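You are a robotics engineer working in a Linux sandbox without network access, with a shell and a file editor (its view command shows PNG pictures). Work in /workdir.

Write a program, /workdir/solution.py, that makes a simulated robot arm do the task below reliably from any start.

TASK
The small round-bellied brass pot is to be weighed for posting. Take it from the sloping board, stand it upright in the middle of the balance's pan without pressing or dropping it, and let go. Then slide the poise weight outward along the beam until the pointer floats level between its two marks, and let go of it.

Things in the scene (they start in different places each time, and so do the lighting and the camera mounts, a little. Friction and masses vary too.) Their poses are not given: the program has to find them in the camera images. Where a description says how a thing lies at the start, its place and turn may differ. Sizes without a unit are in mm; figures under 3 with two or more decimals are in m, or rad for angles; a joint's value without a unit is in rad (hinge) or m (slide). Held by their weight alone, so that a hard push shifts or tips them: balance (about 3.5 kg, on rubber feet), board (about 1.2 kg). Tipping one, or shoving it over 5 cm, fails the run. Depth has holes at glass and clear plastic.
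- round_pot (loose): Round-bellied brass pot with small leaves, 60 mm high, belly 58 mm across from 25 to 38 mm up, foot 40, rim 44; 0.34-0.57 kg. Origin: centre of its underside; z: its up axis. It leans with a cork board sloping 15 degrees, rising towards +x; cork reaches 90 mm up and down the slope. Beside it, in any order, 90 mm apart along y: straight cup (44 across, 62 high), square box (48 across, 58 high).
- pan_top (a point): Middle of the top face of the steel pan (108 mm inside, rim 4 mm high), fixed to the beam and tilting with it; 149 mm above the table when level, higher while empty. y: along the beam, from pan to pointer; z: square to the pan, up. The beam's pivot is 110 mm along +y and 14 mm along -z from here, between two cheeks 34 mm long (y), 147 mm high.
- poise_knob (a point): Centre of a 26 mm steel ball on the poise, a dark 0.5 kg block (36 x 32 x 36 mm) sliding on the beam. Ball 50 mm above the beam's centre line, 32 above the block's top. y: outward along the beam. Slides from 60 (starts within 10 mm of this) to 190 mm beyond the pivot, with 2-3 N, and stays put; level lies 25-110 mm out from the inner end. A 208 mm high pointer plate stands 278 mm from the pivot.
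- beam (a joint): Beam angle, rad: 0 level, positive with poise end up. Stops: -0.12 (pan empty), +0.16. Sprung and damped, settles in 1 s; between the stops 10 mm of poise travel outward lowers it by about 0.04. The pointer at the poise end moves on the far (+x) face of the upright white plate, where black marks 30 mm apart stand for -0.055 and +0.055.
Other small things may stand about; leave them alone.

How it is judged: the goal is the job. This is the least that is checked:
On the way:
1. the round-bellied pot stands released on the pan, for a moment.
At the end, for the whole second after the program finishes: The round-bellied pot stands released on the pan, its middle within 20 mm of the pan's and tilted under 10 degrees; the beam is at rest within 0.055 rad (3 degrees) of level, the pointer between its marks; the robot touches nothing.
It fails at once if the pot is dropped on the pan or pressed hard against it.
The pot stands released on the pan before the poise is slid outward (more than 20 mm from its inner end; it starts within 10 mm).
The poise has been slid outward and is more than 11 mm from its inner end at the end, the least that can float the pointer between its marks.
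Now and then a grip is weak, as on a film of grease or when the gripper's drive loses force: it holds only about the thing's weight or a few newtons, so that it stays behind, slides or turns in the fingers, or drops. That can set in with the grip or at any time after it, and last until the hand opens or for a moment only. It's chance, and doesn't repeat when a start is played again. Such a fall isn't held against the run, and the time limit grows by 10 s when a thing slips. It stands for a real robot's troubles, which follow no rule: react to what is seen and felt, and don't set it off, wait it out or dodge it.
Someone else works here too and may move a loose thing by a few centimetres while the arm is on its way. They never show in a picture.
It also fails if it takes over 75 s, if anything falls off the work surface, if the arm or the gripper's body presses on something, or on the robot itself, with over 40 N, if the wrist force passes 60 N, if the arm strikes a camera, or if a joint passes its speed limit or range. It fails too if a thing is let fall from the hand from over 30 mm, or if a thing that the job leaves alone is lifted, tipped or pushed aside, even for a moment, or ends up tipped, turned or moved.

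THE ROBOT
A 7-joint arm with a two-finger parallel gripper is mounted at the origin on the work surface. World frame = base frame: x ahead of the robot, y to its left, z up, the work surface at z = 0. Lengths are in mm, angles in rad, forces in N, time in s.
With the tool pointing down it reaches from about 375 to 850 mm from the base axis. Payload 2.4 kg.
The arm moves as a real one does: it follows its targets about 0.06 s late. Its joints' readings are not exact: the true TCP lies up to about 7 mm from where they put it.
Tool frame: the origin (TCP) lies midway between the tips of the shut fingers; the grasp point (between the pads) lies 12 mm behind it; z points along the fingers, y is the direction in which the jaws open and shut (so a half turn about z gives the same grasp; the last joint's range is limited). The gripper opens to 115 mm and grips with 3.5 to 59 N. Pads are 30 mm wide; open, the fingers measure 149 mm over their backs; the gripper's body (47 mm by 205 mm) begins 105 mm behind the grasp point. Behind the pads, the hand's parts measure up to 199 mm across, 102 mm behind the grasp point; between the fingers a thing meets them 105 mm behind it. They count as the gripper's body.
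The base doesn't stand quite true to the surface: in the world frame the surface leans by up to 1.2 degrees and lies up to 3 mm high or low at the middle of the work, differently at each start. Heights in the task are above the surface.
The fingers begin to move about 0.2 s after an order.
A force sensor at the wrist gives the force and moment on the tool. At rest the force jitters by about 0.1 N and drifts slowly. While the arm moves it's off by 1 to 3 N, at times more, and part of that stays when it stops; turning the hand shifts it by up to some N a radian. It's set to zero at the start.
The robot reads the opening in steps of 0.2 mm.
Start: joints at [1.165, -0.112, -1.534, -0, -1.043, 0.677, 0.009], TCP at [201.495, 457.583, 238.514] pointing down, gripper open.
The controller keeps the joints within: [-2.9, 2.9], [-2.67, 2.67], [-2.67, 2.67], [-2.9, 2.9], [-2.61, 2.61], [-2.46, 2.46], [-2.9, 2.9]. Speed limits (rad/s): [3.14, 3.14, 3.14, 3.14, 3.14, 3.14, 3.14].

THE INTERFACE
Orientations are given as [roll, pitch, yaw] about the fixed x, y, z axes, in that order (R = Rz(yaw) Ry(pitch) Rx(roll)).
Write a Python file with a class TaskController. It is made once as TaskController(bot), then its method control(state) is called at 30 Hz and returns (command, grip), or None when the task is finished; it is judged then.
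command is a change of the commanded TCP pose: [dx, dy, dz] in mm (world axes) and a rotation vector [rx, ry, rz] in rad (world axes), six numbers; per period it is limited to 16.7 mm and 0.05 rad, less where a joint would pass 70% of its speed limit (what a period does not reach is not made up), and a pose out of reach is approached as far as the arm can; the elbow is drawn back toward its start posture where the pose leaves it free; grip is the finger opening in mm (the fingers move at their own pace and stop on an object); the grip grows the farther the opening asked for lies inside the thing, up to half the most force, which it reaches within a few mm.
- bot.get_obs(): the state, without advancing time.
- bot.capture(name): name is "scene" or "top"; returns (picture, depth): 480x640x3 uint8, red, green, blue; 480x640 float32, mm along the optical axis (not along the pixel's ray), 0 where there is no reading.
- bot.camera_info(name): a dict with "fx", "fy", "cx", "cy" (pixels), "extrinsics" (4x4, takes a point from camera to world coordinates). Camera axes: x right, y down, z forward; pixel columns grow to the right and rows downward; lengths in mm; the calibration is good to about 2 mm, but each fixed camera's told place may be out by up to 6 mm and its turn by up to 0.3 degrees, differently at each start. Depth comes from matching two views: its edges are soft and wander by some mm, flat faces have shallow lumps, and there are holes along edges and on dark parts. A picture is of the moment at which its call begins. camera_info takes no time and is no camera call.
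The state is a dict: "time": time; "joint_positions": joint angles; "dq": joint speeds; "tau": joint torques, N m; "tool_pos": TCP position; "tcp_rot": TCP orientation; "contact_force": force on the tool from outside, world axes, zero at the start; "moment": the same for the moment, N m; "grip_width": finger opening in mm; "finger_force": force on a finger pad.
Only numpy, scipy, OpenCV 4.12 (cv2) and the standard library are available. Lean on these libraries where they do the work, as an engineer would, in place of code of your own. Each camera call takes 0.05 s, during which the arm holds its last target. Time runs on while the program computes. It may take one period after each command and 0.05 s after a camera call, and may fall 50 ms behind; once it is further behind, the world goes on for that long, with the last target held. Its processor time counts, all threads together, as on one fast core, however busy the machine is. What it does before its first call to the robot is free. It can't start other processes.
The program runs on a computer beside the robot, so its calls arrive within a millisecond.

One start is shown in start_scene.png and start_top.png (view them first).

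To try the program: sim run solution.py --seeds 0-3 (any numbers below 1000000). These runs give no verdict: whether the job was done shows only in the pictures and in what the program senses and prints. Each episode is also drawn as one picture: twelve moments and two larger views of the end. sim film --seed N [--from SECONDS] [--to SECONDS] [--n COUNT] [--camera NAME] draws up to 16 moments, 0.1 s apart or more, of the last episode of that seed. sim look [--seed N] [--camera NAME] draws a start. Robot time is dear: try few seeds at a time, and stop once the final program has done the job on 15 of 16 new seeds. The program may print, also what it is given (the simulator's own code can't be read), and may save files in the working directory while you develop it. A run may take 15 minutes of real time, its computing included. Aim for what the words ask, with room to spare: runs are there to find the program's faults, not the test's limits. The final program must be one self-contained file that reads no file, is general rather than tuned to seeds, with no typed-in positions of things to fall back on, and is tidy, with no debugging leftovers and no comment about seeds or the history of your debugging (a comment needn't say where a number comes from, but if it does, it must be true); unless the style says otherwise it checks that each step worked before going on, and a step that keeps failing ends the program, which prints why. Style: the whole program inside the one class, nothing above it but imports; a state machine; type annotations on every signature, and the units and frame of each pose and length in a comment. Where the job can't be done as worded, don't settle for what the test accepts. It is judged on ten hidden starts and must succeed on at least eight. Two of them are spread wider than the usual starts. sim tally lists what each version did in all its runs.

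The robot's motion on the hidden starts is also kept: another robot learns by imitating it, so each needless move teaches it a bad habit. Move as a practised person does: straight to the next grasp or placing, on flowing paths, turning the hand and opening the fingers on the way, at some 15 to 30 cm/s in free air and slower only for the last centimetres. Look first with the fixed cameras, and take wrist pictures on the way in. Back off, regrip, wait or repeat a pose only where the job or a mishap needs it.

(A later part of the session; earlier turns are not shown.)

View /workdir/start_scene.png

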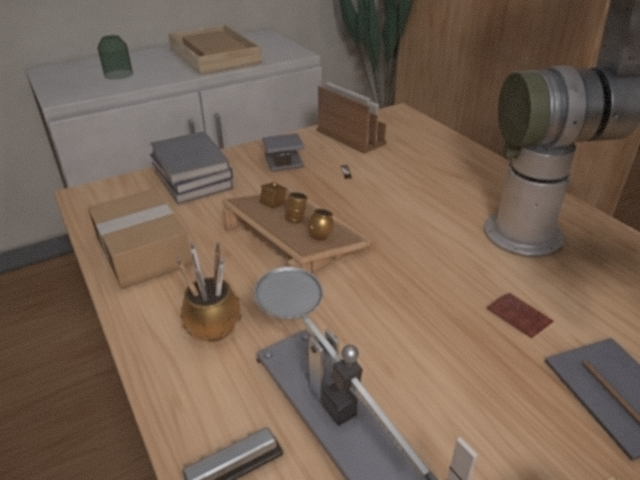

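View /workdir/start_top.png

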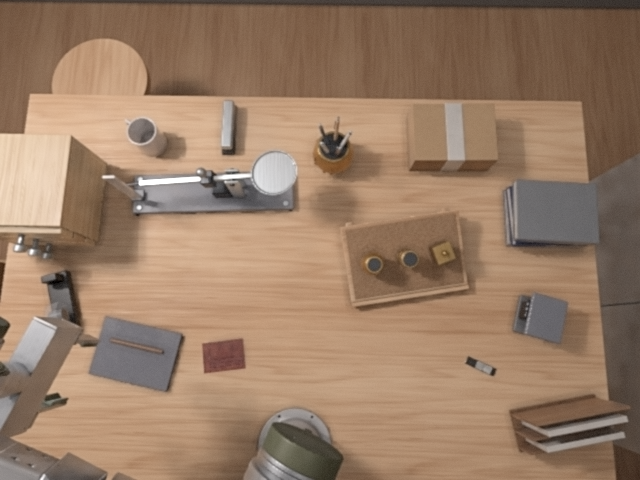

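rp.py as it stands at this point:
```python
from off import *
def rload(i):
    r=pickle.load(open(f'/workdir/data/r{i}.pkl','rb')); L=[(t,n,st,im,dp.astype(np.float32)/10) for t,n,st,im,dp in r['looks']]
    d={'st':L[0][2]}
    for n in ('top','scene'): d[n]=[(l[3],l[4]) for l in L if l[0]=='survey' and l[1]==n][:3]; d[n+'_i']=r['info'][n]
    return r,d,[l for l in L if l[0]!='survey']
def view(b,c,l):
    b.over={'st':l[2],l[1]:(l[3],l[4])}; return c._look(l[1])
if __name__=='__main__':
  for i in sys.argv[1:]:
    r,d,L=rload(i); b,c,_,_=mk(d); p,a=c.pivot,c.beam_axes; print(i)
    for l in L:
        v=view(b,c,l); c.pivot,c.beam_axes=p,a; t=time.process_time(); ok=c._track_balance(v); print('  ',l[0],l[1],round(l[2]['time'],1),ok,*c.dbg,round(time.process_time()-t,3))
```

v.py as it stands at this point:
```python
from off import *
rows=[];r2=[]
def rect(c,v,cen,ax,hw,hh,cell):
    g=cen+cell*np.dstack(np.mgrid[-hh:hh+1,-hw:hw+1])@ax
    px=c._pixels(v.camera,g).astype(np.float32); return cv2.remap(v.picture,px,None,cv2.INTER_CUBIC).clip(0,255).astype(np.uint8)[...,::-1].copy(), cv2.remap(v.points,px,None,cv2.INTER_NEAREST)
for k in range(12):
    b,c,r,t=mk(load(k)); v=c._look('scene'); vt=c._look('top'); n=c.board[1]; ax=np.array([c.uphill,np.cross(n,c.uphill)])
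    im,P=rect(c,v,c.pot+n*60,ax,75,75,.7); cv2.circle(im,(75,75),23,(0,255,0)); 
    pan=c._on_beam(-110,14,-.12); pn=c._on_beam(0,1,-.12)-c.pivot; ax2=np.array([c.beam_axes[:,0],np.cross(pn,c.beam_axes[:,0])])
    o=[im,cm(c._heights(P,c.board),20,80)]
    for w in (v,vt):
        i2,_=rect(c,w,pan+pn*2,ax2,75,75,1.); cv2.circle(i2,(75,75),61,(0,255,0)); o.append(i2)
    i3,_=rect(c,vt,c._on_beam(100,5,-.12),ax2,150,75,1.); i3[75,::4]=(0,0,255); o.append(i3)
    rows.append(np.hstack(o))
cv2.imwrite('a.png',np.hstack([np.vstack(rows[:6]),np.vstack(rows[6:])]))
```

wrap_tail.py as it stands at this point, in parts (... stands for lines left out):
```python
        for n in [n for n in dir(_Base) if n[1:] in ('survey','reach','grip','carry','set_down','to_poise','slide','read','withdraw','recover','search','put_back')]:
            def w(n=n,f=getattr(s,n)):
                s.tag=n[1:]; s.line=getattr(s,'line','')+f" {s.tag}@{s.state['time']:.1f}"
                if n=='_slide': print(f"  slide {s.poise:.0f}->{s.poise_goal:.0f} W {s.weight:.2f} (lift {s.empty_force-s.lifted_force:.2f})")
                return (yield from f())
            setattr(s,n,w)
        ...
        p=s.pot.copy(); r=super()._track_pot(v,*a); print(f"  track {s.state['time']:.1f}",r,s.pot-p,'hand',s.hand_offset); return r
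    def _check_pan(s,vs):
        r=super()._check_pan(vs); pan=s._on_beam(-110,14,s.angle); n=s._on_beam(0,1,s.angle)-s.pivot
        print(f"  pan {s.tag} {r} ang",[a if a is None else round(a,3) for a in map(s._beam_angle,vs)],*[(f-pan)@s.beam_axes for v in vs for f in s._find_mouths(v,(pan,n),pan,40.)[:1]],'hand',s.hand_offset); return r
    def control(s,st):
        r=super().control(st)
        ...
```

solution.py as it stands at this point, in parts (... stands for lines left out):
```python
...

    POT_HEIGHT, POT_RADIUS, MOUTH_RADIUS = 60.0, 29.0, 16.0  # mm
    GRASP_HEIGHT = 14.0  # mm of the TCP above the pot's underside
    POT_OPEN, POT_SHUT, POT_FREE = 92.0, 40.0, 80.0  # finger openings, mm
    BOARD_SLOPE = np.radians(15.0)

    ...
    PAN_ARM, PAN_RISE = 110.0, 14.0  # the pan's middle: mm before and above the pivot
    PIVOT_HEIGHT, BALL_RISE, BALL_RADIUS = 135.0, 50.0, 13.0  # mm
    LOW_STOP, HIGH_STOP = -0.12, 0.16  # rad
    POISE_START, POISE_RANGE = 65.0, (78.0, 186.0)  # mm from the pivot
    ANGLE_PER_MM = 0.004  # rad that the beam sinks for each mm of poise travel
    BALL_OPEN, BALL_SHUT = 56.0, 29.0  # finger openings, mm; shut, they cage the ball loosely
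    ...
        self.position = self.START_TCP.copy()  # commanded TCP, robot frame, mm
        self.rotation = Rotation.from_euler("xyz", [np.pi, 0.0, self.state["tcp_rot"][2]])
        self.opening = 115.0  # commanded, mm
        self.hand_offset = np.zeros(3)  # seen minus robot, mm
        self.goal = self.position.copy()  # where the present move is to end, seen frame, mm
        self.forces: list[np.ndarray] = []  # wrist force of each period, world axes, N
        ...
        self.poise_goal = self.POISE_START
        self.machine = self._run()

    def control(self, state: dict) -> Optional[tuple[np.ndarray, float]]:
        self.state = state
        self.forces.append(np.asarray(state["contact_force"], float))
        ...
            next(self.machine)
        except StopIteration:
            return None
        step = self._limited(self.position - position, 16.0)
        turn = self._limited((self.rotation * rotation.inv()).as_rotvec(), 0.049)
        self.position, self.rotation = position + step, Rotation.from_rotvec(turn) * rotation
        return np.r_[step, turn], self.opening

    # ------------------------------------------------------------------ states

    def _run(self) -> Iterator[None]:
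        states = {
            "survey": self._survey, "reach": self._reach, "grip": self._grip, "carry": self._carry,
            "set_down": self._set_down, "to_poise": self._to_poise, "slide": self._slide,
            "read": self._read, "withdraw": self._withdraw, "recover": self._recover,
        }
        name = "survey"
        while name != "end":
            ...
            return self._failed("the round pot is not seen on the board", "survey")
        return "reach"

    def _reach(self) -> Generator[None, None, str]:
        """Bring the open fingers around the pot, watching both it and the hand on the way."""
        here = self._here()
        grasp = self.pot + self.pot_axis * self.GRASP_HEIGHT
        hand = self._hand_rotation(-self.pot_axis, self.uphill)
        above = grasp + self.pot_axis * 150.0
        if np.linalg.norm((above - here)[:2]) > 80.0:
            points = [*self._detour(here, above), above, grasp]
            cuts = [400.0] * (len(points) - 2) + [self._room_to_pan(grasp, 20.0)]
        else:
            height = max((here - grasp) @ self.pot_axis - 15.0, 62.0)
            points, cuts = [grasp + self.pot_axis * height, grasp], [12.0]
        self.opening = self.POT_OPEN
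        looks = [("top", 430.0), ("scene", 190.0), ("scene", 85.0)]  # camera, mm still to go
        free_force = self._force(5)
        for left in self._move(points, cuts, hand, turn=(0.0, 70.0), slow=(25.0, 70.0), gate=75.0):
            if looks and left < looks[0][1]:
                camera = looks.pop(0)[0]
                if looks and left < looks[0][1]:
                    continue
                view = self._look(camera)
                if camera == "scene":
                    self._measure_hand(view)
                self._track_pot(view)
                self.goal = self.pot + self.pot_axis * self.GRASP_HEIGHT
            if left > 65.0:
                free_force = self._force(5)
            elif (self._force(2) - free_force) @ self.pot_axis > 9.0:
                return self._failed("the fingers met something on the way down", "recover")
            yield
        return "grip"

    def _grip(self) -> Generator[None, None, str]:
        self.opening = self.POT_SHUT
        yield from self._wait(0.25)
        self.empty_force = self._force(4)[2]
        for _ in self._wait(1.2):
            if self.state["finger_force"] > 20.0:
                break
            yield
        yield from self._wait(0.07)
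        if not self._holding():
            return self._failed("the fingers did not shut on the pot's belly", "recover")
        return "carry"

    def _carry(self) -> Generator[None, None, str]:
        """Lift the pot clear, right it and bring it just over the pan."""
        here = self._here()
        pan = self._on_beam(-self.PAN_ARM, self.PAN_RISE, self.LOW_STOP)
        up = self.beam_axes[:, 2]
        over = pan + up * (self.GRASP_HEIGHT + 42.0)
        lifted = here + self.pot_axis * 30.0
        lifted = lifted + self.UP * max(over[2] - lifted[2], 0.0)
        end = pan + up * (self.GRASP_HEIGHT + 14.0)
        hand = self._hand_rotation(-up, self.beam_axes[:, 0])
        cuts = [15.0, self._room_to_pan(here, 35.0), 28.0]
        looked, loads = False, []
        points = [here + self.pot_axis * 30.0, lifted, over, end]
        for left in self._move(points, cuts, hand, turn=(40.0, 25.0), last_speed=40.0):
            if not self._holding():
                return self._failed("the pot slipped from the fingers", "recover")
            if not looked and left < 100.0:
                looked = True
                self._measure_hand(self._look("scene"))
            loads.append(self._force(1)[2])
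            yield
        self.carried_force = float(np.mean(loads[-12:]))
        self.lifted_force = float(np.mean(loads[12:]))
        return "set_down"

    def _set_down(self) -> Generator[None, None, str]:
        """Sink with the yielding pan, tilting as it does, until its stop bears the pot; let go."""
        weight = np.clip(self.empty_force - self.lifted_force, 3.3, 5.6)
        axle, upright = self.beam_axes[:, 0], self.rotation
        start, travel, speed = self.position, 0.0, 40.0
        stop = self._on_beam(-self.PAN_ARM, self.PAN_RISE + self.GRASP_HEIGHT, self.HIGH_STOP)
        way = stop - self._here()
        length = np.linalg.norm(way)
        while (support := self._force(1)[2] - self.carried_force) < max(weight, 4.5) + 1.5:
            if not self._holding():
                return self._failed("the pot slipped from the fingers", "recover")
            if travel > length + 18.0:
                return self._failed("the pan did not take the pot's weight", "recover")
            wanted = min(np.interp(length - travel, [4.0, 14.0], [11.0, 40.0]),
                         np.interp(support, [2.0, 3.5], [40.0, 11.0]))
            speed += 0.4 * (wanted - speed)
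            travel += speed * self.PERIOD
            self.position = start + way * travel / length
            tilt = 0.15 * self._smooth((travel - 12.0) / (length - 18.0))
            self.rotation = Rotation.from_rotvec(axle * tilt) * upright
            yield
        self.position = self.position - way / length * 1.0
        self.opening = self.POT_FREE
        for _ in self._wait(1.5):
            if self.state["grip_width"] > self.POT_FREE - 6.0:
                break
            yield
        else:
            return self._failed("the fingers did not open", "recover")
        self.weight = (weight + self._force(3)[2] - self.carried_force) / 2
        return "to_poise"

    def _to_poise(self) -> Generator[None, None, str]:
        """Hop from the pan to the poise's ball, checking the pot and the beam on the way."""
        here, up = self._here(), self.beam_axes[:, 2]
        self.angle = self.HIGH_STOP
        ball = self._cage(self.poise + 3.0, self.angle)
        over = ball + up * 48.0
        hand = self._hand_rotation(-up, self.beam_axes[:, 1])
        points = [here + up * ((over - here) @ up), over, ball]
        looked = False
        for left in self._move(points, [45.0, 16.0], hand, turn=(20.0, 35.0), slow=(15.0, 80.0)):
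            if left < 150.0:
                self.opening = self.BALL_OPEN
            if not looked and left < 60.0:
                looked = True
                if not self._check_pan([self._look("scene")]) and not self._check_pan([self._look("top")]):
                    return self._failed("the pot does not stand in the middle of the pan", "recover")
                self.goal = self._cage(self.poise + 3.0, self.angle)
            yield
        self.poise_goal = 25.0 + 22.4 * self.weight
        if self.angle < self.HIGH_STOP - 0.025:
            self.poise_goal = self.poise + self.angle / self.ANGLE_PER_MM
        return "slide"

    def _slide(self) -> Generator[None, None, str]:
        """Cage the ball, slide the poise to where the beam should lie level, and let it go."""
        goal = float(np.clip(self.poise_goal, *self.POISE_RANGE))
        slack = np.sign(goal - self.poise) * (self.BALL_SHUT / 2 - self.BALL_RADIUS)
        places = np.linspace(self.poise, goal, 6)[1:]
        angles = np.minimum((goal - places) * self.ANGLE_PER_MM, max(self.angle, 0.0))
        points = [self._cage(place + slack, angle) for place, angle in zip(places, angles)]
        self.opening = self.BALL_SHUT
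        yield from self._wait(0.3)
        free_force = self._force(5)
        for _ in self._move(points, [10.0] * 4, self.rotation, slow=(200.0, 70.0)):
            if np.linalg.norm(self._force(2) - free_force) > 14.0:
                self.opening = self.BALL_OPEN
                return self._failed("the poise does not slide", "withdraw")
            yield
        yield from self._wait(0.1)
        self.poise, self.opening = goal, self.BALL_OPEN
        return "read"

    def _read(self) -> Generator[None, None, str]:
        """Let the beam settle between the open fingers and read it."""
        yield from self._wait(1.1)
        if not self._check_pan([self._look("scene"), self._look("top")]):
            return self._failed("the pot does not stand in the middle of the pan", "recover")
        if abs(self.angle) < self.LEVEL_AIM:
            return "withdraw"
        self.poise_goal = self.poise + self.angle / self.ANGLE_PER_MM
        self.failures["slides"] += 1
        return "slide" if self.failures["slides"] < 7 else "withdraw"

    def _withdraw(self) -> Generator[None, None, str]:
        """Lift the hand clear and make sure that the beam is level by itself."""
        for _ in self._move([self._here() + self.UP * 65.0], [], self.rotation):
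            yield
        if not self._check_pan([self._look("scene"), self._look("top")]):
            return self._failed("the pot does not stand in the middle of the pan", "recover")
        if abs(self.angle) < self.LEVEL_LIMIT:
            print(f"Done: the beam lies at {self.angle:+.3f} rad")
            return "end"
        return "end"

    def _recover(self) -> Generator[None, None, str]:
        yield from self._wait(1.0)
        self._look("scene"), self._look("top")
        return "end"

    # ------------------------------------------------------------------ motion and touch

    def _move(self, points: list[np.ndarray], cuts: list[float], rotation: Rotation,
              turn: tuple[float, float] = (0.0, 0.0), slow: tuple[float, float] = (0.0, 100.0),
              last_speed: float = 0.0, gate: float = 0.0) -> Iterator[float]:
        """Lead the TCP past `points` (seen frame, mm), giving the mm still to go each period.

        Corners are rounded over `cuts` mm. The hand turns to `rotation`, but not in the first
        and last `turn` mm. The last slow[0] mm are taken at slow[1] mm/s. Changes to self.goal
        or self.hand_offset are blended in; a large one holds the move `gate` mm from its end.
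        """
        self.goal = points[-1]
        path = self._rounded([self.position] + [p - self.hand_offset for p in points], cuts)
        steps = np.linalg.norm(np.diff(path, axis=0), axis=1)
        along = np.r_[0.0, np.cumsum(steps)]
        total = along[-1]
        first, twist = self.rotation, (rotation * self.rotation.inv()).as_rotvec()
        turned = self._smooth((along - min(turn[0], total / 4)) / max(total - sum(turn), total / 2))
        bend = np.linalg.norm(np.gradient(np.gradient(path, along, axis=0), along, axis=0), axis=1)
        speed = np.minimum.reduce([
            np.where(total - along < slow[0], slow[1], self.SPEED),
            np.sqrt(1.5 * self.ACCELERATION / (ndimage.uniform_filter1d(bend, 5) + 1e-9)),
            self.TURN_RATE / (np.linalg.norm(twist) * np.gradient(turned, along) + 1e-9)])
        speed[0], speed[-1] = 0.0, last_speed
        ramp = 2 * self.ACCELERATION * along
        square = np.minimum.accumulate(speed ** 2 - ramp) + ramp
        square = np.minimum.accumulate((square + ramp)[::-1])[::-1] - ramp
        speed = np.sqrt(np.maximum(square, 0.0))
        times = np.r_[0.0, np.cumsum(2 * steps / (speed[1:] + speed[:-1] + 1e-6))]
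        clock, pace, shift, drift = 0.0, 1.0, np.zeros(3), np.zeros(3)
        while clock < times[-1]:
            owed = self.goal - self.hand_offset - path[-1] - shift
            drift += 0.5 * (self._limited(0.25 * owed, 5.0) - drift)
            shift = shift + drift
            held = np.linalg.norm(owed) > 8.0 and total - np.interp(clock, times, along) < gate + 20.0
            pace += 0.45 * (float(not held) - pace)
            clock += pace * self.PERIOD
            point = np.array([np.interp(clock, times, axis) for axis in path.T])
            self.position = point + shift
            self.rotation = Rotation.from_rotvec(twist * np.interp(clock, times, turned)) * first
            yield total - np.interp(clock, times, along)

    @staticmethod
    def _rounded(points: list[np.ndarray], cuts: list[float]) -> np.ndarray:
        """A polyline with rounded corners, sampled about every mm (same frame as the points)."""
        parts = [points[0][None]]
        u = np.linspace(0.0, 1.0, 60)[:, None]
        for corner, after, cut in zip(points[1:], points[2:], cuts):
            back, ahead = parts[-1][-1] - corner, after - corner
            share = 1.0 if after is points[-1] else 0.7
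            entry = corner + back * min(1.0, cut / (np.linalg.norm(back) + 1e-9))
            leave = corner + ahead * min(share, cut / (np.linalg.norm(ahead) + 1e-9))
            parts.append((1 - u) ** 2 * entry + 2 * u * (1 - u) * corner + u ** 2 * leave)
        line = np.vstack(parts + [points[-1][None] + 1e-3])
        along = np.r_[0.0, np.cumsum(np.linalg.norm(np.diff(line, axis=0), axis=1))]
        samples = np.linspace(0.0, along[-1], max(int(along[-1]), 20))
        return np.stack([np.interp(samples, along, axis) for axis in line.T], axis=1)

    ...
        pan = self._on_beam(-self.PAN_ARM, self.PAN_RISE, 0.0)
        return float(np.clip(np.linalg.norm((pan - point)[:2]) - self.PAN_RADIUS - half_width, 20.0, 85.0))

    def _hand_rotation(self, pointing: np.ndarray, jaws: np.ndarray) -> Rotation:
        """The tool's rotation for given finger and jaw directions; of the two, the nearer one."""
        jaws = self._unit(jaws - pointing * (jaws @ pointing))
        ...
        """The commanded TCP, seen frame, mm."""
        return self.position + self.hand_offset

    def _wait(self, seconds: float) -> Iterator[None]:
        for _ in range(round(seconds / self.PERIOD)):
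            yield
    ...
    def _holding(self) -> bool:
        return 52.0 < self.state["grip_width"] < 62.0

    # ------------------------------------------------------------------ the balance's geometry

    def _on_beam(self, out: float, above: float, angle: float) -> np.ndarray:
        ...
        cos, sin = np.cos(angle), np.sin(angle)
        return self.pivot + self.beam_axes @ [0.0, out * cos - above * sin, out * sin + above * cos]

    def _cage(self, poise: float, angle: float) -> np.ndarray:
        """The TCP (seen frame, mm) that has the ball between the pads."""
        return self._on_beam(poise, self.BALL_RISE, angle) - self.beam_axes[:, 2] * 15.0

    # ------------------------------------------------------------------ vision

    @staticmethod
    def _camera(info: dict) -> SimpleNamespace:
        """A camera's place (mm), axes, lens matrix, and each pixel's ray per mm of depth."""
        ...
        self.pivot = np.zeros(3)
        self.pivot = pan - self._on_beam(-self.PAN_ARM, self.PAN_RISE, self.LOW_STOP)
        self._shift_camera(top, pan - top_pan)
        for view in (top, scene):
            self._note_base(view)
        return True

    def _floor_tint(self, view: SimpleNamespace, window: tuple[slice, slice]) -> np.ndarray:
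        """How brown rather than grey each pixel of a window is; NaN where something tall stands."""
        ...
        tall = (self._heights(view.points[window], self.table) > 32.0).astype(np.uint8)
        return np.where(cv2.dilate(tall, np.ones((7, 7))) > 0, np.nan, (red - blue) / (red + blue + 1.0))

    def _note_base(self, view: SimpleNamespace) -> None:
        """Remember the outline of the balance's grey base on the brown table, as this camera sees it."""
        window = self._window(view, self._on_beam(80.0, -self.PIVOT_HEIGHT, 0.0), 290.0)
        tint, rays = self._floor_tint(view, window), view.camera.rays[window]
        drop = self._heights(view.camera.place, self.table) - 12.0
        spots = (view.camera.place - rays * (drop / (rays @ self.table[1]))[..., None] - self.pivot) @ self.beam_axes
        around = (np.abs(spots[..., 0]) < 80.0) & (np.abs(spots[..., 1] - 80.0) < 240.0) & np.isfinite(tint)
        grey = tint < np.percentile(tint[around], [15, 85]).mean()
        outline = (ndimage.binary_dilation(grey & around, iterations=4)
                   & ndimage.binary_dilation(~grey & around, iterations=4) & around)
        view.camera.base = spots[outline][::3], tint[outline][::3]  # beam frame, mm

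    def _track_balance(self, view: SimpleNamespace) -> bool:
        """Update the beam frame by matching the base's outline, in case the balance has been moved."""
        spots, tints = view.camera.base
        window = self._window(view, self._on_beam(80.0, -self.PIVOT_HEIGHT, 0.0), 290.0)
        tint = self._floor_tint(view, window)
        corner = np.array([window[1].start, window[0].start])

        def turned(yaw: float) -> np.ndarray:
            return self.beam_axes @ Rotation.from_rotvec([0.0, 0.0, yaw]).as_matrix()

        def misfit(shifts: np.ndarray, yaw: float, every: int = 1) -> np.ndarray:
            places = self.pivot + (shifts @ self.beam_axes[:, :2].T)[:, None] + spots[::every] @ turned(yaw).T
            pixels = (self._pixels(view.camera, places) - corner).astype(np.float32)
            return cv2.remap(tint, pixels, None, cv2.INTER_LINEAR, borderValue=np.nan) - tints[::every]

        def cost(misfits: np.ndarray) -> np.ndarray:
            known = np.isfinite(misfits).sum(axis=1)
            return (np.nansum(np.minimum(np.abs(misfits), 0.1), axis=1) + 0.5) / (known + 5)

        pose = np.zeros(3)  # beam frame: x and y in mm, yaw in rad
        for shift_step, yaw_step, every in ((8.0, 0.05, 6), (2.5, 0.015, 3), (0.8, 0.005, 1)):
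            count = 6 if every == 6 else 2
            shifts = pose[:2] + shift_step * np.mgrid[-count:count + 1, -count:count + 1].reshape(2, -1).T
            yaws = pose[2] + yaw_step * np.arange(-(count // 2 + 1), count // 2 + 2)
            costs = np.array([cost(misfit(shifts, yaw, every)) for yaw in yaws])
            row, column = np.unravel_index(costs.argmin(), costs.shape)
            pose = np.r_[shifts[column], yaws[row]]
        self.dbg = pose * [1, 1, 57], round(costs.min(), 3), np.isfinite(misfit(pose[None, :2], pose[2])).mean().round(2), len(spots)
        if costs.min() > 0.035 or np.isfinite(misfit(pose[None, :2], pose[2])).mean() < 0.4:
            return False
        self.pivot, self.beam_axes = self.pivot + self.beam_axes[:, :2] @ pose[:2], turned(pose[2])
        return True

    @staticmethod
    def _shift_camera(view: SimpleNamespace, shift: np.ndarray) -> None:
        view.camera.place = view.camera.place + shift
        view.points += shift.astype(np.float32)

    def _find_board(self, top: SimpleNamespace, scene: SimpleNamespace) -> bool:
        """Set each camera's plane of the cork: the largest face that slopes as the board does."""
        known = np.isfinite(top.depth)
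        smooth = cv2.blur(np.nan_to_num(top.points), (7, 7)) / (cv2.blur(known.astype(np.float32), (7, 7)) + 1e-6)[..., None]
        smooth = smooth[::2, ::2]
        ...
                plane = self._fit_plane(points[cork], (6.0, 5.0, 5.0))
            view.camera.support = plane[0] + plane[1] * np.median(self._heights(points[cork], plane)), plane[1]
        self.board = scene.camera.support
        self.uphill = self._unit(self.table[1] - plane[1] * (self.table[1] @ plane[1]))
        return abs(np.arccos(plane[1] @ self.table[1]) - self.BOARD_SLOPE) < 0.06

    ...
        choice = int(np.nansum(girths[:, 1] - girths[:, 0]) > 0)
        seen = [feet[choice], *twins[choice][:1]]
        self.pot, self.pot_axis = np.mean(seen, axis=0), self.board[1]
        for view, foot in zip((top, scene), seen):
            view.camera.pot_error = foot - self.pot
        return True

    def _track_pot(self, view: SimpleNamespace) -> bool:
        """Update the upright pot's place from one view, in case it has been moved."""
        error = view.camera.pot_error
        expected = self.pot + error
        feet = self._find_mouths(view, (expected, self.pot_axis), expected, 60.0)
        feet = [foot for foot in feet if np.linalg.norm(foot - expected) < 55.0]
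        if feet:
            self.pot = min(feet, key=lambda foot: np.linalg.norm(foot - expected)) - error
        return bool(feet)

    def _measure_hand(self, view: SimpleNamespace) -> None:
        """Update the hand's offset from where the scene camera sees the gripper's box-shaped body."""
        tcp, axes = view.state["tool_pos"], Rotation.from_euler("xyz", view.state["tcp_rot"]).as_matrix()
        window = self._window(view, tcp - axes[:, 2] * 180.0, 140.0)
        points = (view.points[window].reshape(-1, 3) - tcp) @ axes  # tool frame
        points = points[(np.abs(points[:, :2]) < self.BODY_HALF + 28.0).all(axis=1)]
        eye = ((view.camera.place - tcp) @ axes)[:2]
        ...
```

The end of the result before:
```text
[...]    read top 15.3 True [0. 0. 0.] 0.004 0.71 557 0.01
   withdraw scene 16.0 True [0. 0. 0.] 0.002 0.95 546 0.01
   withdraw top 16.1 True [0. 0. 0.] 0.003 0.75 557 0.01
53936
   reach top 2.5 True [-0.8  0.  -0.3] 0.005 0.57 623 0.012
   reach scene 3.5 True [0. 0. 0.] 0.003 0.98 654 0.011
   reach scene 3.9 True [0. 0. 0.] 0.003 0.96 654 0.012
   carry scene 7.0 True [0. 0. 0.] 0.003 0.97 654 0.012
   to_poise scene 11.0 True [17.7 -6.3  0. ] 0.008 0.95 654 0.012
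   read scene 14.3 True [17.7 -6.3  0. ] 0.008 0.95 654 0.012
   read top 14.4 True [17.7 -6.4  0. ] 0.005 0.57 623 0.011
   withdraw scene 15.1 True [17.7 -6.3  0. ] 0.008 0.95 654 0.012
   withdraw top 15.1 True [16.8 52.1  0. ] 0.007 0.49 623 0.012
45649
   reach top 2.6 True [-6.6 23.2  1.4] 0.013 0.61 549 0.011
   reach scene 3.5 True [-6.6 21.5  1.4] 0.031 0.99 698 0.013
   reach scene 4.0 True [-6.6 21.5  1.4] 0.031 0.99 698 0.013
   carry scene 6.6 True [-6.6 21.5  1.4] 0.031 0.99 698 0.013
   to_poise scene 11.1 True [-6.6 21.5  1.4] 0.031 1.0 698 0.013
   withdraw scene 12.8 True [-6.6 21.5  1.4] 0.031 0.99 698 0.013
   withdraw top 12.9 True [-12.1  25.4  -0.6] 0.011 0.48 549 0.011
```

```bash
cd /workdir; cat > v.py <<'E'
from rp import *
rows=[]
for i,j in ((45649,3),(53936,4),(65058,5)):
    r,d,L=rload(i); b,c,_,_=mk(d); o=[]
    for v in (c._look('top'),c._look('scene'),view(b,c,L[j])):
        if len(o)==2: c._track_balance(v); c._track_balance(v); print(c.dbg)
        g=c.pivot+c.beam_axes@[0,80,-123]+np.dstack(np.mgrid[-110:111,-280:281])@c.beam_axes[:,:2].T
        px=c._pixels(v.camera,g).astype(np.float32); im=cv2.remap(v.picture,px,None,cv2.INTER_CUBIC).clip(0,255).astype(np.uint8)[...,::-1].copy()
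        s,t=v.camera.base; im[(s[:,0]+110).round().astype(int),(s[:,1]+200).round().astype(int)]=(0,255,0); o.append(im)
        if len(o)==1: H=c._heights(cv2.remap(v.points,px,None,cv2.INTER_NEAREST),c.table); print('base h',np.nanmedian(H[70:90,330:450]))
    rows.append(np.hstack(o))
cv2.imwrite('a.png',np.vstack(rows))
E
python3 v.py
```

View /workdir/a.png

```text
base h 18.387909
(array([-5. ,  0. , -1.4]), np.float64(0.008), np.float64(0.99), 698)
base h 19.586063
(array([0., 0., 0.]), np.float64(0.008), np.float64(0.95), 654)
base h 17.012373
(array([0., 0., 0.]), np.float64(0.006), np.float64(0.99), 529)
```

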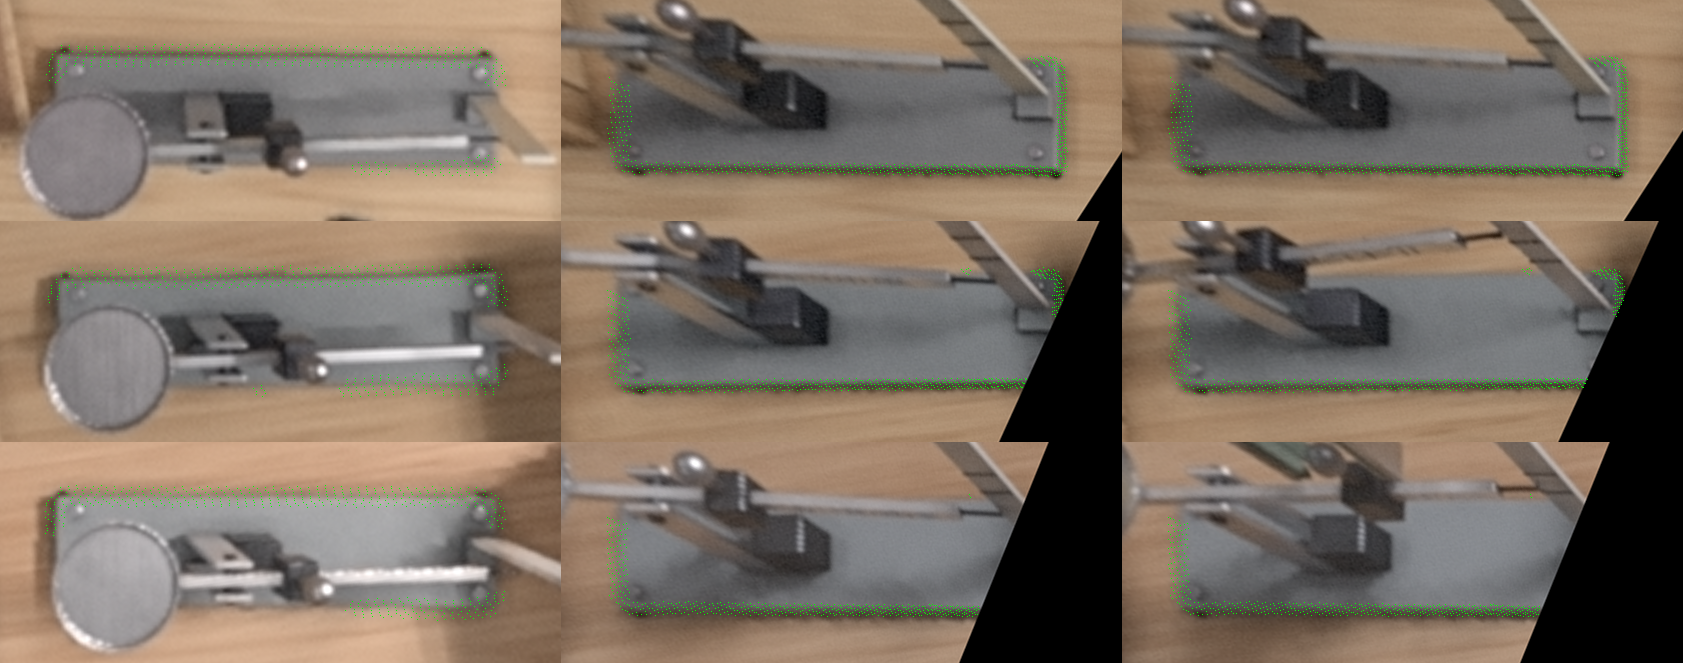

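```bash
cd /workdir; python3 - <<'E'
s=open('solution.py').read()
def between(a,b,new):
    global s
    i=s.index(a); j=s.index(b,i); s=s[:i]+new+s[j:]
def rep(a,b):
    global s
    assert a in s,a; s=s.replace(a,b)
rep('''    POT_OPEN, POT_SHUT, POT_FREE = 92.0, 40.0, 80.0''','''    POT_OPEN, POT_SHUT, POT_FREE = 92.0, 34.0, 80.0''')
rep('''    POISE_START, POISE_RANGE = 65.0, (78.0, 186.0)  # mm from the pivot''','''    BASE_HEIGHT = 16.0  # mm, of the base plate's outline above the table
    POISE_START, POISE_RANGE = 65.0, (78.0, 186.0)  # mm from the pivot''')
between("        self.hand_offset = np.zeros(3)","    def control",'''        self.step = np.zeros(3)  # the last change of the commanded TCP, mm
        self.hand_offset = np.zeros(3)  # seen minus robot, mm
        self.goal = self.position.copy()  # where the present move is to end, seen frame, mm
        self.forces: list[np.ndarray] = []  # wrist force of each period, world axes, N
        self.failures: Counter = Counter()
        self.table = self.board = (np.zeros(3), self.UP)  # planes, seen frame
        self.pot = np.zeros(3)  # middle of its underside, seen frame, mm
        self.pot_axis = self.UP
        self.pot_jaws = np.array([1.0, 0.0, 0.0])  # the way the jaws are to lie at the pot, world axes
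        self.pot_hidden = False  # from the scene camera
        self.grasp_rotation = self.rotation
        self.weight = 4.5  # of the pot, N
        self.empty_force = self.carried_force = 0.0  # wrist force along z without and with the pot, N
        self.pivot = np.zeros(3)  # seen frame, mm
        self.beam_axes = np.eye(3)  # columns: the beam frame's axes in the seen frame
        self.angle = self.LOW_STOP  # of the beam, as last read
        self.poise = self.POISE_START  # mm from the pivot
        self.machine = self._run()

''')
between("        step = self._limited(self.position - position","    # ------------------------------------------------------------------ states",'''        self.step = self._limited(self.position - position, 16.0)
        turn = self._limited((self.rotation * rotation.inv()).as_rotvec(), 0.049)
        self.position, self.rotation = position + self.step, Rotation.from_rotvec(turn) * rotation
        return np.r_[self.step, turn], self.opening

''')
rep('''"withdraw": self._withdraw, "recover": self._recover,
''','''"withdraw": self._withdraw, "put_back": self._put_back,
            "recover": self._recover, "search": self._search,
''')
between("    def _reach(self)","    # ------------------------------------------------------------------ motion",'''    def _reach(self) -> Generator[None, None, str]:
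        """Bring the open fingers around the pot, watching both it and the hand on the way."""
        here, axis = self._here(), self.pot_axis
        grasp = self.pot + axis * self.GRASP_HEIGHT
        self.grasp_rotation = self._hand_rotation(-axis, self.pot_jaws, grasp)
        height = (here - grasp) @ axis
        if np.linalg.norm(here - grasp - axis * height) > 70.0:
            above = grasp + axis * (self.TRAVEL_HEIGHT - 25.0 - grasp[2]).clip(90.0) / axis[2]
            points = [*self._detour(here, above), above, grasp]
            cuts = [400.0] * (len(points) - 2) + [min(self._room_to_pan(grasp, 20.0), (above - grasp) @ axis - 60.0)]
            looks = [400.0] * self.pot_hidden + [200.0, 80.0]  # mm still to go
        else:
            points, cuts, looks = [grasp + axis * max(height - 15.0, 62.0), grasp], [12.0], []
        self.opening = self.POT_OPEN
        free_force = self._steady_force()
        for left in self._move(points, cuts, self.grasp_rotation, turn=(0.0, 70.0), landing=50.0, gate=85.0):
            if looks and left < looks[0]:
                self._track_pot(self._look("top") if looks[0] > 300.0 else self._glance())
                self.goal = self.pot + axis * self.GRASP_HEIGHT
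                looks = [mark for mark in looks if mark < left]
            if left > 58.0:
                free_force = self._steady_force()
            elif (self._force(2) - free_force) @ axis > 9.0:
                self._flinch()
                return self._failed("the fingers met something on the way down", "recover")
            yield
        return "grip"

    def _grip(self) -> Generator[None, None, str]:
        """Shut the fingers, with a last look at the pot before they start to move."""
        self.opening = self.POT_SHUT
        yield
        expected = self.pot
        self._track_pot(self._glance())
        if np.linalg.norm(self.pot - expected) > 10.0:
            return self._failed("the pot has been moved", "recover")
        yield from self._wait(0.27)
        self.empty_force = self._force(6)[2]
        yield from self._wait(0.8, lambda: self.state["finger_force"] > 20.0)
        if not 54.0 < self.state["grip_width"] < 62.0:
            return self._failed("the fingers did not shut on the pot's belly", "recover")
        if not self._firm():
            yield from self._let_go()
            return self._failed("the grip is weak", "grip")
        return "carry"

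    def _carry(self) -> Generator[None, None, str]:
        """Lift the pot clear, right it and bring it just over the pan."""
        here, up = self._here(), self.beam_axes[:, 2]
        end = self._over_pan()
        over, clear = end + up * 28.0, here + self.pot_axis * 30.0
        lifted = np.r_[clear[:2], max(over[2], clear[2] + 1.0)]
        hand = self._hand_rotation(-up, self.beam_axes[:, 0], end)
        cuts = [15.0, self._room_to_pan(here, 35.0), 28.0]
        looked, loads = False, []
        for left in self._move([clear, lifted, over, end], cuts, hand, turn=(40.0, 25.0),
                               landing=60.0, last_speed=40.0, gate=45.0):
            if self._empty():
                return self._failed("the pot slipped from the fingers", "recover")
            if not self._firm() and np.linalg.norm((self._here() - clear)[:2]) < 25.0 and left > 100.0:
                return self._failed("the grip is weak", "put_back")
            if not looked and left < 65.0:
                looked = True
                self._glance()
            self.goal = self._over_pan()
            loads.append(self._force(1)[2])
            yield
        self.carried_force = float(np.median(loads[-15:]))
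        self.weight = float(np.clip(self.empty_force - np.mean(loads[4:]), 3.3, 5.6))
        return "set_down"

    def _set_down(self) -> Generator[None, None, str]:
        """Sink with the yielding pan, tilting as it does, until its stop bears the pot; let go."""
        start, upright, pivot = self.position, self.rotation, self.pivot
        above = self.PAN_RISE + self.GRASP_HEIGHT + self._sag()
        way = self._on_beam(-self.PAN_ARM, above, self.HIGH_STOP) - self._here()
        length, travel, speed = np.linalg.norm(way), 0.0, 40.0
        while (support := self._force(1)[2] - self.carried_force) < max(self.weight, 4.5) + 1.5:
            if self._empty():
                return self._failed("the pot slipped from the fingers", "recover")
            if travel > length + 12.0:
                break
            wanted = min(np.interp(length - travel, [4.0, 14.0], [11.0, 40.0]),
                         np.interp(support, [2.5, 4.0], [40.0, 11.0]))
            speed += 0.4 * (wanted - speed)
            travel += speed * self.PERIOD
            self.position = start + way * travel / length
            tilt = 0.15 * self._smooth((travel - 12.0) / (length - 18.0))
            self.rotation = Rotation.from_rotvec(self.beam_axes[:, 0] * tilt) * upright
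            yield
        self.position = self.position - way / length
        yield
        self._track_balance(self._look("scene"))
        self.pot_axis = self.beam_axes[:, 2]
        if np.linalg.norm(self.pivot - pivot) > 7.0:
            return self._failed("the balance has been moved", "carry")
        if support < 2.5:
            return self._failed("the pan did not take the pot's weight", "carry")
        yield from self._let_go()
        self.released = self._force(3)[2] - self.carried_force
        self.weight = (self.weight + self._force(3)[2] - self.carried_force) / 2
        self.angle = self.HIGH_STOP
        return "to_poise"

    def _to_poise(self) -> Generator[None, None, str]:
        """Hop to the poise and straddle its ball, checking the pot and the beam on the way."""
        here, up = self._here(), self.beam_axes[:, 2]
        ball = self._cage(self.poise + 2.0, self.angle)
        over = ball + up * 50.0
        hand = self._hand_rotation(-up, self.beam_axes[:, 1], ball)
        rise = (over - here) @ up
        points, cuts = ([here + up * rise, over, ball], [45.0, 16.0]) if rise > 10.0 else ([over, ball], [16.0])
        looked, free_force = False, self._steady_force()
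        for left in self._move(points, cuts, hand, turn=(20.0, 35.0), landing=60.0, gate=62.0):
            if left < 150.0:
                self.opening = self.BALL_OPEN
            if not looked and left < 70.0:
                looked = True
                view = self._glance()
                if not (self._check_pan([view]) or self._check_pan([view, self._look("top")])):
                    return self._failed("the pot is not seen in the middle of the pan", "recover")
                self.goal = self._cage(self.poise + 2.0, self.angle)
            if left > 38.0:
                free_force = self._steady_force()
            elif (self._force(2) - free_force) @ up > 8.0:
                self._flinch()
                return self._failed("the fingers met the poise on the way down", "recover")
            yield
        return "slide"

    def _slide(self) -> Generator[None, None, str]:
        """Cage the ball, slide the poise to where the beam should lie level, and let it go."""
        goal = self.poise + self.angle / self.ANGLE_PER_MM
        if self.angle > self.HIGH_STOP - 0.02:  # against its stop the beam tells only the least travel
            goal = max(goal, 30.0 + 22.4 * self.weight)
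        goal = float(np.clip(goal, *self.POISE_RANGE))
        slack = np.sign(goal - self.poise) * (self.BALL_SHUT / 2 - self.BALL_RADIUS)
        places = np.linspace(self.poise, goal, 6)[1:]
        angles = np.minimum((goal - places) * self.ANGLE_PER_MM, max(self.angle, 0.0))
        points = [self._cage(place + slack, angle) for place, angle in zip(places, angles)]
        self.opening = self.BALL_SHUT
        yield from self._wait(0.3)
        free_force = self._steady_force()
        for _ in self._move(points, [10.0] * 4, self.rotation, speed=80.0, landing=25.0):
            if np.linalg.norm(self._force(2) - free_force) > 12.0:
                self._flinch()
                return self._failed("the poise does not slide", "recover")
            yield
        self.poise, self.opening = goal, self.BALL_OPEN
        return "read"

    def _read(self) -> Generator[None, None, str]:
        """Let the beam settle between the open fingers and read it."""
        yield from self._wait(1.25)
        pivot, view = self.pivot, self._look("scene")
        self._track_balance(view)
        if np.linalg.norm(self.pivot - pivot) > 5.0:
            return self._failed("the balance has been moved", "recover")
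        if not self._check_pan([view, self._look("top")]):
            return self._failed("the pot is not seen in the middle of the pan", "recover")
        if abs(self.angle) < self.LEVEL_AIM:
            return "withdraw"
        self.failures["slides"] += 1
        return "slide" if self.failures["slides"] % 4 else self._failed("the beam does not come level", "recover")

    def _withdraw(self) -> Generator[None, None, str]:
        """Lift the hand clear and make sure that the beam stays level by itself."""
        for _ in self._move([self._here() + self.UP * 65.0], [], self.rotation):
            yield
        if not self._check_pan([self._glance(), self._look("top")]):
            return self._failed("the pot is not seen in the middle of the pan", "search")
        if abs(self.angle) > self.LEVEL_LIMIT:
            return self._failed("the beam does not come level", "recover")
        print(f"Done: the beam lies at {self.angle:+.3f} rad")
        return "end"

    def _put_back(self) -> Generator[None, None, str]:
        """Stand a badly held pot back where it was taken from."""
        yield from self._halt()
        grasp = self.pot + self.pot_axis * self.GRASP_HEIGHT
        height = min((self._here() - grasp) @ self.pot_axis, self._sag() + 26.0)
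        for _ in self._move([grasp + self.pot_axis * height], [], self.grasp_rotation, landing=30.0, last_speed=30.0):
            if self._empty():
                return "recover"
            yield
        for _ in range(round(height) + 2):
            if self._empty() or self._force(2)[2] > self.empty_force + 2.0:
                break
            self.position = self.position - self.pot_axis
            yield
        return "recover"

    def _recover(self) -> Generator[None, None, str]:
        """Open the hand, lift it just clear, and go on from whatever the cameras show."""
        yield from self._halt()
        at_poise = self.opening in (self.BALL_OPEN, self.BALL_SHUT)
        yield from self._let_go(self.BALL_OPEN if at_poise else self.POT_FREE)
        here, back = self._here(), -self.rotation.as_matrix()[:, 2]
        at_balance = np.linalg.norm((here - self.pivot)[:2]) < 200.0 and here[2] > 110.0
        rise = self.TRAVEL_HEIGHT - here[2] if at_balance else self.POT_HEIGHT + 25.0 - (here - self.pot) @ back
        if rise > 3.0:
            for _ in self._move([here + back * min(rise, 100.0)], [], self.rotation):
                yield
        views = [self._glance(), self._look("top")]
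        if self._check_pan(views):
            self._find_poise(views)
            return "to_poise"
        return "reach" if not at_balance and self._track_pot(views[0]) else "search"

    def _search(self) -> Generator[None, None, str]:
        """Swing the arm out of the cameras' way and look for the pot on the whole table."""
        here = self._here()
        bearing = np.arctan2(self.pivot[1], self.pivot[0]) + 0.45
        aside = np.array([self.INNER_REACH * np.cos(bearing), self.INNER_REACH * np.sin(bearing), self.TRAVEL_HEIGHT])
        raised = np.r_[here[:2], max(here[2] + 1.0, self.TRAVEL_HEIGHT)]
        hand = self._hand_rotation(-self.UP, self.rotation.as_matrix()[:, 1], aside)
        if np.linalg.norm(aside - here) > 20.0:
            for _ in self._move([raised, aside], [30.0], hand):
                yield
        yield
        scene, top = self._glance(), self._look("top", 2)
        if self._check_pan([scene, top]):
            self._find_poise([scene, top])
            return "to_poise"
        return "end"

''')
between("    def _move(self","        self.goal = points[-1]",'''    def _move(self, points: list[np.ndarray], cuts: list[float], rotation: Rotation,
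              turn: tuple[float, float] = (0.0, 0.0), speed: float = SPEED, landing: float = SPEED,
              last_speed: float = 0.0, gate: float = 0.0) -> Iterator[float]:
        """Lead the TCP past `points` (seen frame, mm), giving the mm still to go each period.

        Corners are rounded over `cuts` mm. The hand turns to `rotation`, but not in the first
        and last `turn` mm. The speed tapers to `landing` mm/s towards the end. Changes to self.goal
        or self.hand_offset are blended in; a large one holds the move `gate` mm from its end.
        """
''')
between("        speed = np.minimum.reduce([","        clock, pace",'''        limit = np.minimum.reduce([
            np.minimum(landing + 1.2 * (total - along), speed),
            np.sqrt(1.5 * self.ACCELERATION / (ndimage.uniform_filter1d(bend, 5) + 1e-9)),
            self.TURN_RATE / (np.linalg.norm(twist) * np.gradient(turned, along) + 1e-9)])
        limit[0], limit[-1] = 0.0, last_speed
        ramp = 2 * self.ACCELERATION * along
        square = np.minimum.accumulate(limit ** 2 - ramp) + ramp
        square = np.minimum.accumulate((square + ramp)[::-1])[::-1] - ramp
        speeds = np.sqrt(np.maximum(square, 0.0))
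        times = np.r_[0.0, np.cumsum(2 * steps / (speeds[1:] + speeds[:-1] + 1e-6))]
''')
rep("< gate + 20.0","< gate")
between("    def _hand_rotation(","    def _here",'''    def _hand_rotation(self, pointing: np.ndarray, jaws: np.ndarray, place: np.ndarray) -> Rotation:
        """The tool's rotation at `place` (seen frame, mm): of the two alike, the easier for the wrist."""
        jaws, here = self._unit(jaws - pointing * (jaws @ pointing)), self._here()
        swing = np.arctan2(place[1], place[0]) - np.arctan2(here[1], here[0])

        def effort(option: Rotation) -> float:
            change = swing - (option * self.rotation.inv()).as_rotvec()[2]  # of the last joint, rad
            wrist = abs(self.state["joint_positions"][6] + change)
            return abs(change) + 0.3 * wrist + 10.0 * max(wrist - 2.5, 0.0)

        return min((Rotation.from_matrix(np.c_[np.cross(y, pointing), y, pointing]) for y in (jaws, -jaws)), key=effort)

''')
between("    def _wait(self","    # ------------------------------------------------------------------ the balance",'''    def _wait(self, seconds: float, until: Callable[[], bool] = lambda: False) -> Iterator[None]:
        for _ in range(round(seconds / self.PERIOD)):
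            if until():
                return
            yield

    def _halt(self) -> Iterator[None]:
        """Brake whatever motion is left."""
        while np.linalg.norm(self.step) > 1.0:
            self.position = self.position + 0.6 * self.step
            yield

    def _flinch(self) -> None:
        """Take back the part of the command that the arm has not yet carried out."""
        self.position, self.step = self.state["tool_pos"] - self.step, np.zeros(3)

    def _let_go(self, opening: float = POT_FREE) -> Iterator[None]:
        self.opening = opening
        yield from self._wait(1.2, lambda: self.state["grip_width"] > opening - 6.0)

    def _force(self, periods: int) -> np.ndarray:
        return np.mean(self.forces[-periods:], axis=0)

    def _steady_force(self) -> np.ndarray:
        return np.median(self.forces[-9:], axis=0)

    def _firm(self) -> bool:
        return self.state["grip_width"] > 54.0 and self.state["finger_force"] > 15.0

    def _empty(self) -> bool:
        return self.state["grip_width"] < self.POT_SHUT + 4.0

    def _sag(self) -> float:
        """How many mm the pot has slid down in the fingers, once they have left its belly."""
        return float(np.interp(self.state["grip_width"], [44.0, 55.0, 56.0], [45.0, 26.0, 0.0]))

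''')
rep('''    def _cage(self''','''    def _over_pan(self) -> np.ndarray:
        """The TCP (seen frame, mm) that holds the pot 14 mm above the empty pan."""
        pan = self._on_beam(-self.PAN_ARM, self.PAN_RISE, self.LOW_STOP)
        return pan + self.beam_axes[:, 2] * (self.GRASP_HEIGHT + self._sag() + 14.0)

    def _cage(self''')
rep('''    @staticmethod
    def _pixels(''','''    def _glance(self) -> SimpleNamespace:
        """A look with the scene camera that brings the hand's offset and the balance up to date."""
        view = self._look("scene")
        self._measure_hand(view)
        self._track_balance(view)
        return view

    @staticmethod
    def _pixels(''')
rep('''        for view in (top, scene):
            self._note_base(view)
        return True
''','''        self._note_base(scene)
        self._find_poise([top, scene])
        return True

    def _find_poise(self, views: list[SimpleNamespace]) -> None:
        """Update the poise's place from its ball, the highest thing on the beam."""
        axes = self.beam_axes @ Rotation.from_rotvec([self.angle, 0.0, 0.0]).as_matrix()
        places = []
        for view in views:
            middle = self._on_beam(125.0, self.BALL_RISE, self.angle)
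            points = view.points[self._window(view, middle, 90.0)].reshape(-1, 3)
            inward = self._unit(middle - view.camera.place) * 0.6 * self.BALL_RADIUS
            x, y, z = ((points + inward - self.pivot) @ axes).T
            ball = (np.abs(x) < 16.0) & (np.abs(y - 125.0) < 80.0) & (np.abs(z - self.BALL_RISE) < 10.0)
            if ball.sum() > 20:
                places.append(np.median(y[ball]))
        self.dbgp = places
        if places:
            self.poise = float(np.clip(np.mean(places), 60.0, 190.0))
''')
between("    def _note_base(","    @staticmethod\n    def _shift_camera",'''    def _note_base(self, view: SimpleNamespace) -> None:
        """Remember the outline of the balance's grey base, and square the beam frame to its long edge."""
        window = self._window(view, self._on_beam(80.0, -self.PIVOT_HEIGHT, 0.0), 290.0)
        tint, rays = self._floor_tint(view, window), view.camera.rays[window]
        drop = self._heights(view.camera.place, self.table) - self.BASE_HEIGHT
        spots = view.camera.place - rays * (drop / (rays @ self.table[1]))[..., None]
        x, y, _ = np.moveaxis((spots - self.pivot) @ self.beam_axes, 2, 0)
        around = (np.abs(x) < 80.0) & (np.abs(y - 80.0) < 240.0) & np.isfinite(tint)
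        grey = tint < np.percentile(tint[around], [15, 85]).mean()
        inside, outside = grey & around, ~grey & around
        edge = inside & ndimage.binary_dilation(outside) & (np.abs(x - 57.0) < 15.0) & (np.abs(y - 70.0) < 190.0)
        if edge.sum() > 60:
            line = optimize.least_squares(lambda p: p[0] * y[edge] + p[1] - x[edge], [0.0, 57.0], loss="cauchy").x
            pan = self._on_beam(-self.PAN_ARM, 0.0, 0.0)
            self.beam_axes = self._turned_axes(-np.clip(line[0], -0.04, 0.04))
            self.pivot = pan + self.beam_axes[:, 1] * self.PAN_ARM
            self.dbgy = line * [57, 1]
        outline = ndimage.binary_dilation(inside, iterations=4) & ndimage.binary_dilation(outside, iterations=4) & around
        self.base = (spots[outline][::3] - self.pivot) @ self.beam_axes, tint[outline][::3]

    def _turned_axes(self, yaw: float) -> np.ndarray:
        cos, sin = np.cos(yaw), np.sin(yaw)
        return self.beam_axes @ [[cos, -sin, 0.0], [sin, cos, 0.0], [0.0, 0.0, 1.0]]

    def _track_balance(self, view: SimpleNamespace) -> None:
        """Update the beam frame by matching the base's outline, in case the balance has been moved."""
        spots, tints = self.base
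        window = self._window(view, self._on_beam(80.0, -self.PIVOT_HEIGHT, 0.0), 290.0)
        tint, corner = self._floor_tint(view, window), np.array([window[1].start, window[0].start])

        def misfit(shifts: np.ndarray, yaw: float, every: int = 1) -> np.ndarray:
            """The mean tint error for each shift (beam frame, mm); poor if little is in sight."""
            places = (shifts @ self.beam_axes[:, :2].T)[:, None] + spots[::every] @ self._turned_axes(yaw).T
            pixels = (self._pixels(view.camera, self.pivot + places) - corner).astype(np.float32)
            errors = np.abs(cv2.remap(tint, pixels, None, cv2.INTER_LINEAR, borderValue=np.nan) - tints[::every])
            seen = np.isfinite(errors).mean(axis=1)
            return np.nansum(np.minimum(errors, 0.1), axis=1) / (seen * errors.shape[1] + 1) + 0.3 * np.maximum(0.55 - seen, 0)

        if misfit(np.zeros((1, 2)), 0.0)[0] < 0.009:
            self.dbg = 'same', misfit(np.zeros((1, 2)), 0.0)[0].round(3)
            return
        shifts, yaws = 6.0 * np.mgrid[-9:10, -9:10].reshape(2, -1).T, np.linspace(-0.15, 0.15, 7)
        costs = np.array([misfit(shifts, yaw, 8) for yaw in yaws])
        row, column = np.unravel_index(costs.argmin(), costs.shape)
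        guess = np.r_[shifts[column], 200.0 * yaws[row]]  # the yaw as mm of arc at 200 mm
        fit = optimize.minimize(lambda p: misfit(p[None, :2], p[2] / 200.0)[0], guess, method="Nelder-Mead",
                                options={"initial_simplex": guess + 4.0 * np.eye(4, 3), "xatol": 0.3})
        self.dbg = fit.x, round(fit.fun, 3)
        if fit.fun < 0.025:
            self.pivot = self.pivot + self.beam_axes[:, :2] @ fit.x[:2]
            self.beam_axes = self._turned_axes(fit.x[2] / 200.0)

''')
rep('''        self.uphill = self._unit(self.table[1] - plane[1] * (self.table[1] @ plane[1]))''','''        self.pot_jaws = self._unit(self.table[1] - plane[1] * (self.table[1] @ plane[1]))''')
rep('''        for view, foot in zip((top, scene), seen):''','''        self.pot_hidden = not twins[choice]
        for view, foot in zip((top, scene), seen):''')
between("    def _track_pot(","    def _measure_hand",'''    def _track_pot(self, view: SimpleNamespace) -> bool:
        """Update the upright pot's place from one view, in case it or the board has been moved."""
        error, normal = view.camera.pot_error, self.pot_axis
        expected = self.pot + error
        points = view.points[self._window(view, expected, 70.0)].reshape(-1, 3)
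        heights = self._heights(points, (expected, normal))
        ground = heights[(np.abs(heights) < 16.0) & (np.linalg.norm(points - expected, axis=1) < 70.0)]
        lift = np.median(ground) if len(ground) > 200 and abs(np.median(ground)) > 3.0 else 0.0
        feet = self._find_mouths(view, (expected + normal * lift, normal), expected, 60.0)
        feet = [foot for foot in feet if np.linalg.norm(foot - expected) < 55.0]
        if feet:
            self.pot = min(feet, key=lambda foot: np.linalg.norm(foot - expected)) - error
        return bool(feet)

''')
open('solution.py','w').write(s)
w=open('wrap_tail.py').read()
w=w.replace('''slide {s.poise:.0f}->{s.poise_goal:.0f} W {s.weight:.2f} (lift {s.empty_force-s.lifted_force:.2f})''','''slide from {s.poise:.0f} W {s.weight:.2f} (rel {getattr(s,'released',0):.2f})''').replace('''print(f"  pan {s.tag} {r} ang"''','''print(f"  pan {s.tag} {r} s={s.poise:.0f} ang"''')
open('wrap_tail.py','w').write(w)
E
sed -i 's/print(i)$/print(i,c.dbgp,c.dbgy)/' rp.py
OMP_NUM_THREADS=1 OPENBLAS_NUM_THREADS=1 python3 - <<'E'
from rp import *
for i in (65058,68731,53936,45649):
    r,d,L=rload(i); b,c,_,_=mk(d); p,a=c.pivot,c.beam_axes; print(i)
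    for l in L:
      if l[1]=='scene':
        v=view(b,c,l); c.pivot,c.beam_axes=p,a; t=time.process_time(); c._track_balance(v); print('  ',l[0],round(l[2]['time'],1),*c.dbg,round(time.process_time()-t,3))
for k in range(12):
    b,c,r,t=mk(load(k)); print(k,r,round(t,2),np.array(c.dbgp),c.dbgy)
E
```

```text
65058
   reach 3.0 same 0.002 0.002
   reach 3.4 same 0.002 0.002
   carry 6.2 same 0.003 0.001
   to_poise 10.5 same 0.005 0.002
   read 14.0 same 0.005 0.001
   read 16.0 same 0.005 0.002
   withdraw 16.8 same 0.005 0.001
68731
   reach 2.7 same 0.001 0.002
   reach 3.2 same 0.001 0.001
   carry 6.0 same 0.001 0.001
   to_poise 10.2 same 0.001 0.001
   read 13.3 same 0.002 0.002
   read 15.3 same 0.001 0.002
   withdraw 16.0 same 0.001 0.002
53936
   reach 3.5 same 0.002 0.001
   reach 3.9 same 0.002 0.001
   carry 7.0 same 0.002 0.001
   to_poise 11.0 [17.6 -6.   0. ] 0.007 0.013
   read 14.3 [17.5 -6.1 -0.1] 0.007 0.013
   withdraw 15.1 [17.5 -6.   0. ] 0.007 0.013
45649
   reach 3.5 [-12.2  21.4  -0.1] 0.005 0.015
   reach 4.0 [-12.1  21.4  -0.1] 0.005 0.014
   carry 6.6 [-12.2  21.4  -0.1] 0.005 0.014
   to_poise 11.1 [-12.1  21.4  -0.1] 0.005 0.014
   withdraw 12.8 [-12.2  21.5  -0.2] 0.005 0.014
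0 reach 0.09 [61.3 64.1] [ 0.6 56.3]
1 reach 0.09 [69.6 74.3] [ 0.5 55.5]
2 reach 0.09 [68.3 68.9] [-1.  53.5]
3 reach 0.09 [71.5 73.9] [ 0.2 57.4]
4 reach 0.09 [61.1 67.7] [ 0.6 62.3]
5 reach 0.1 [62.4 66.7] [-0.5 54.2]
6 reach 0.09 [64.1 66.4] [ 0.2 57. ]
7 reach 0.09 [61.  66.8] [ 1.4 57.4]
8 reach 0.09 [65.2 67.3] [ 0.5 58.8]
9 reach 0.09 [70.7 76. ] [ 0.1 58.1]
10 reach 0.09 [69.5 73.4] [ 0.8 57.2]
11 reach 0.09 [63.2 66.9] [-0.2 55. ]
```

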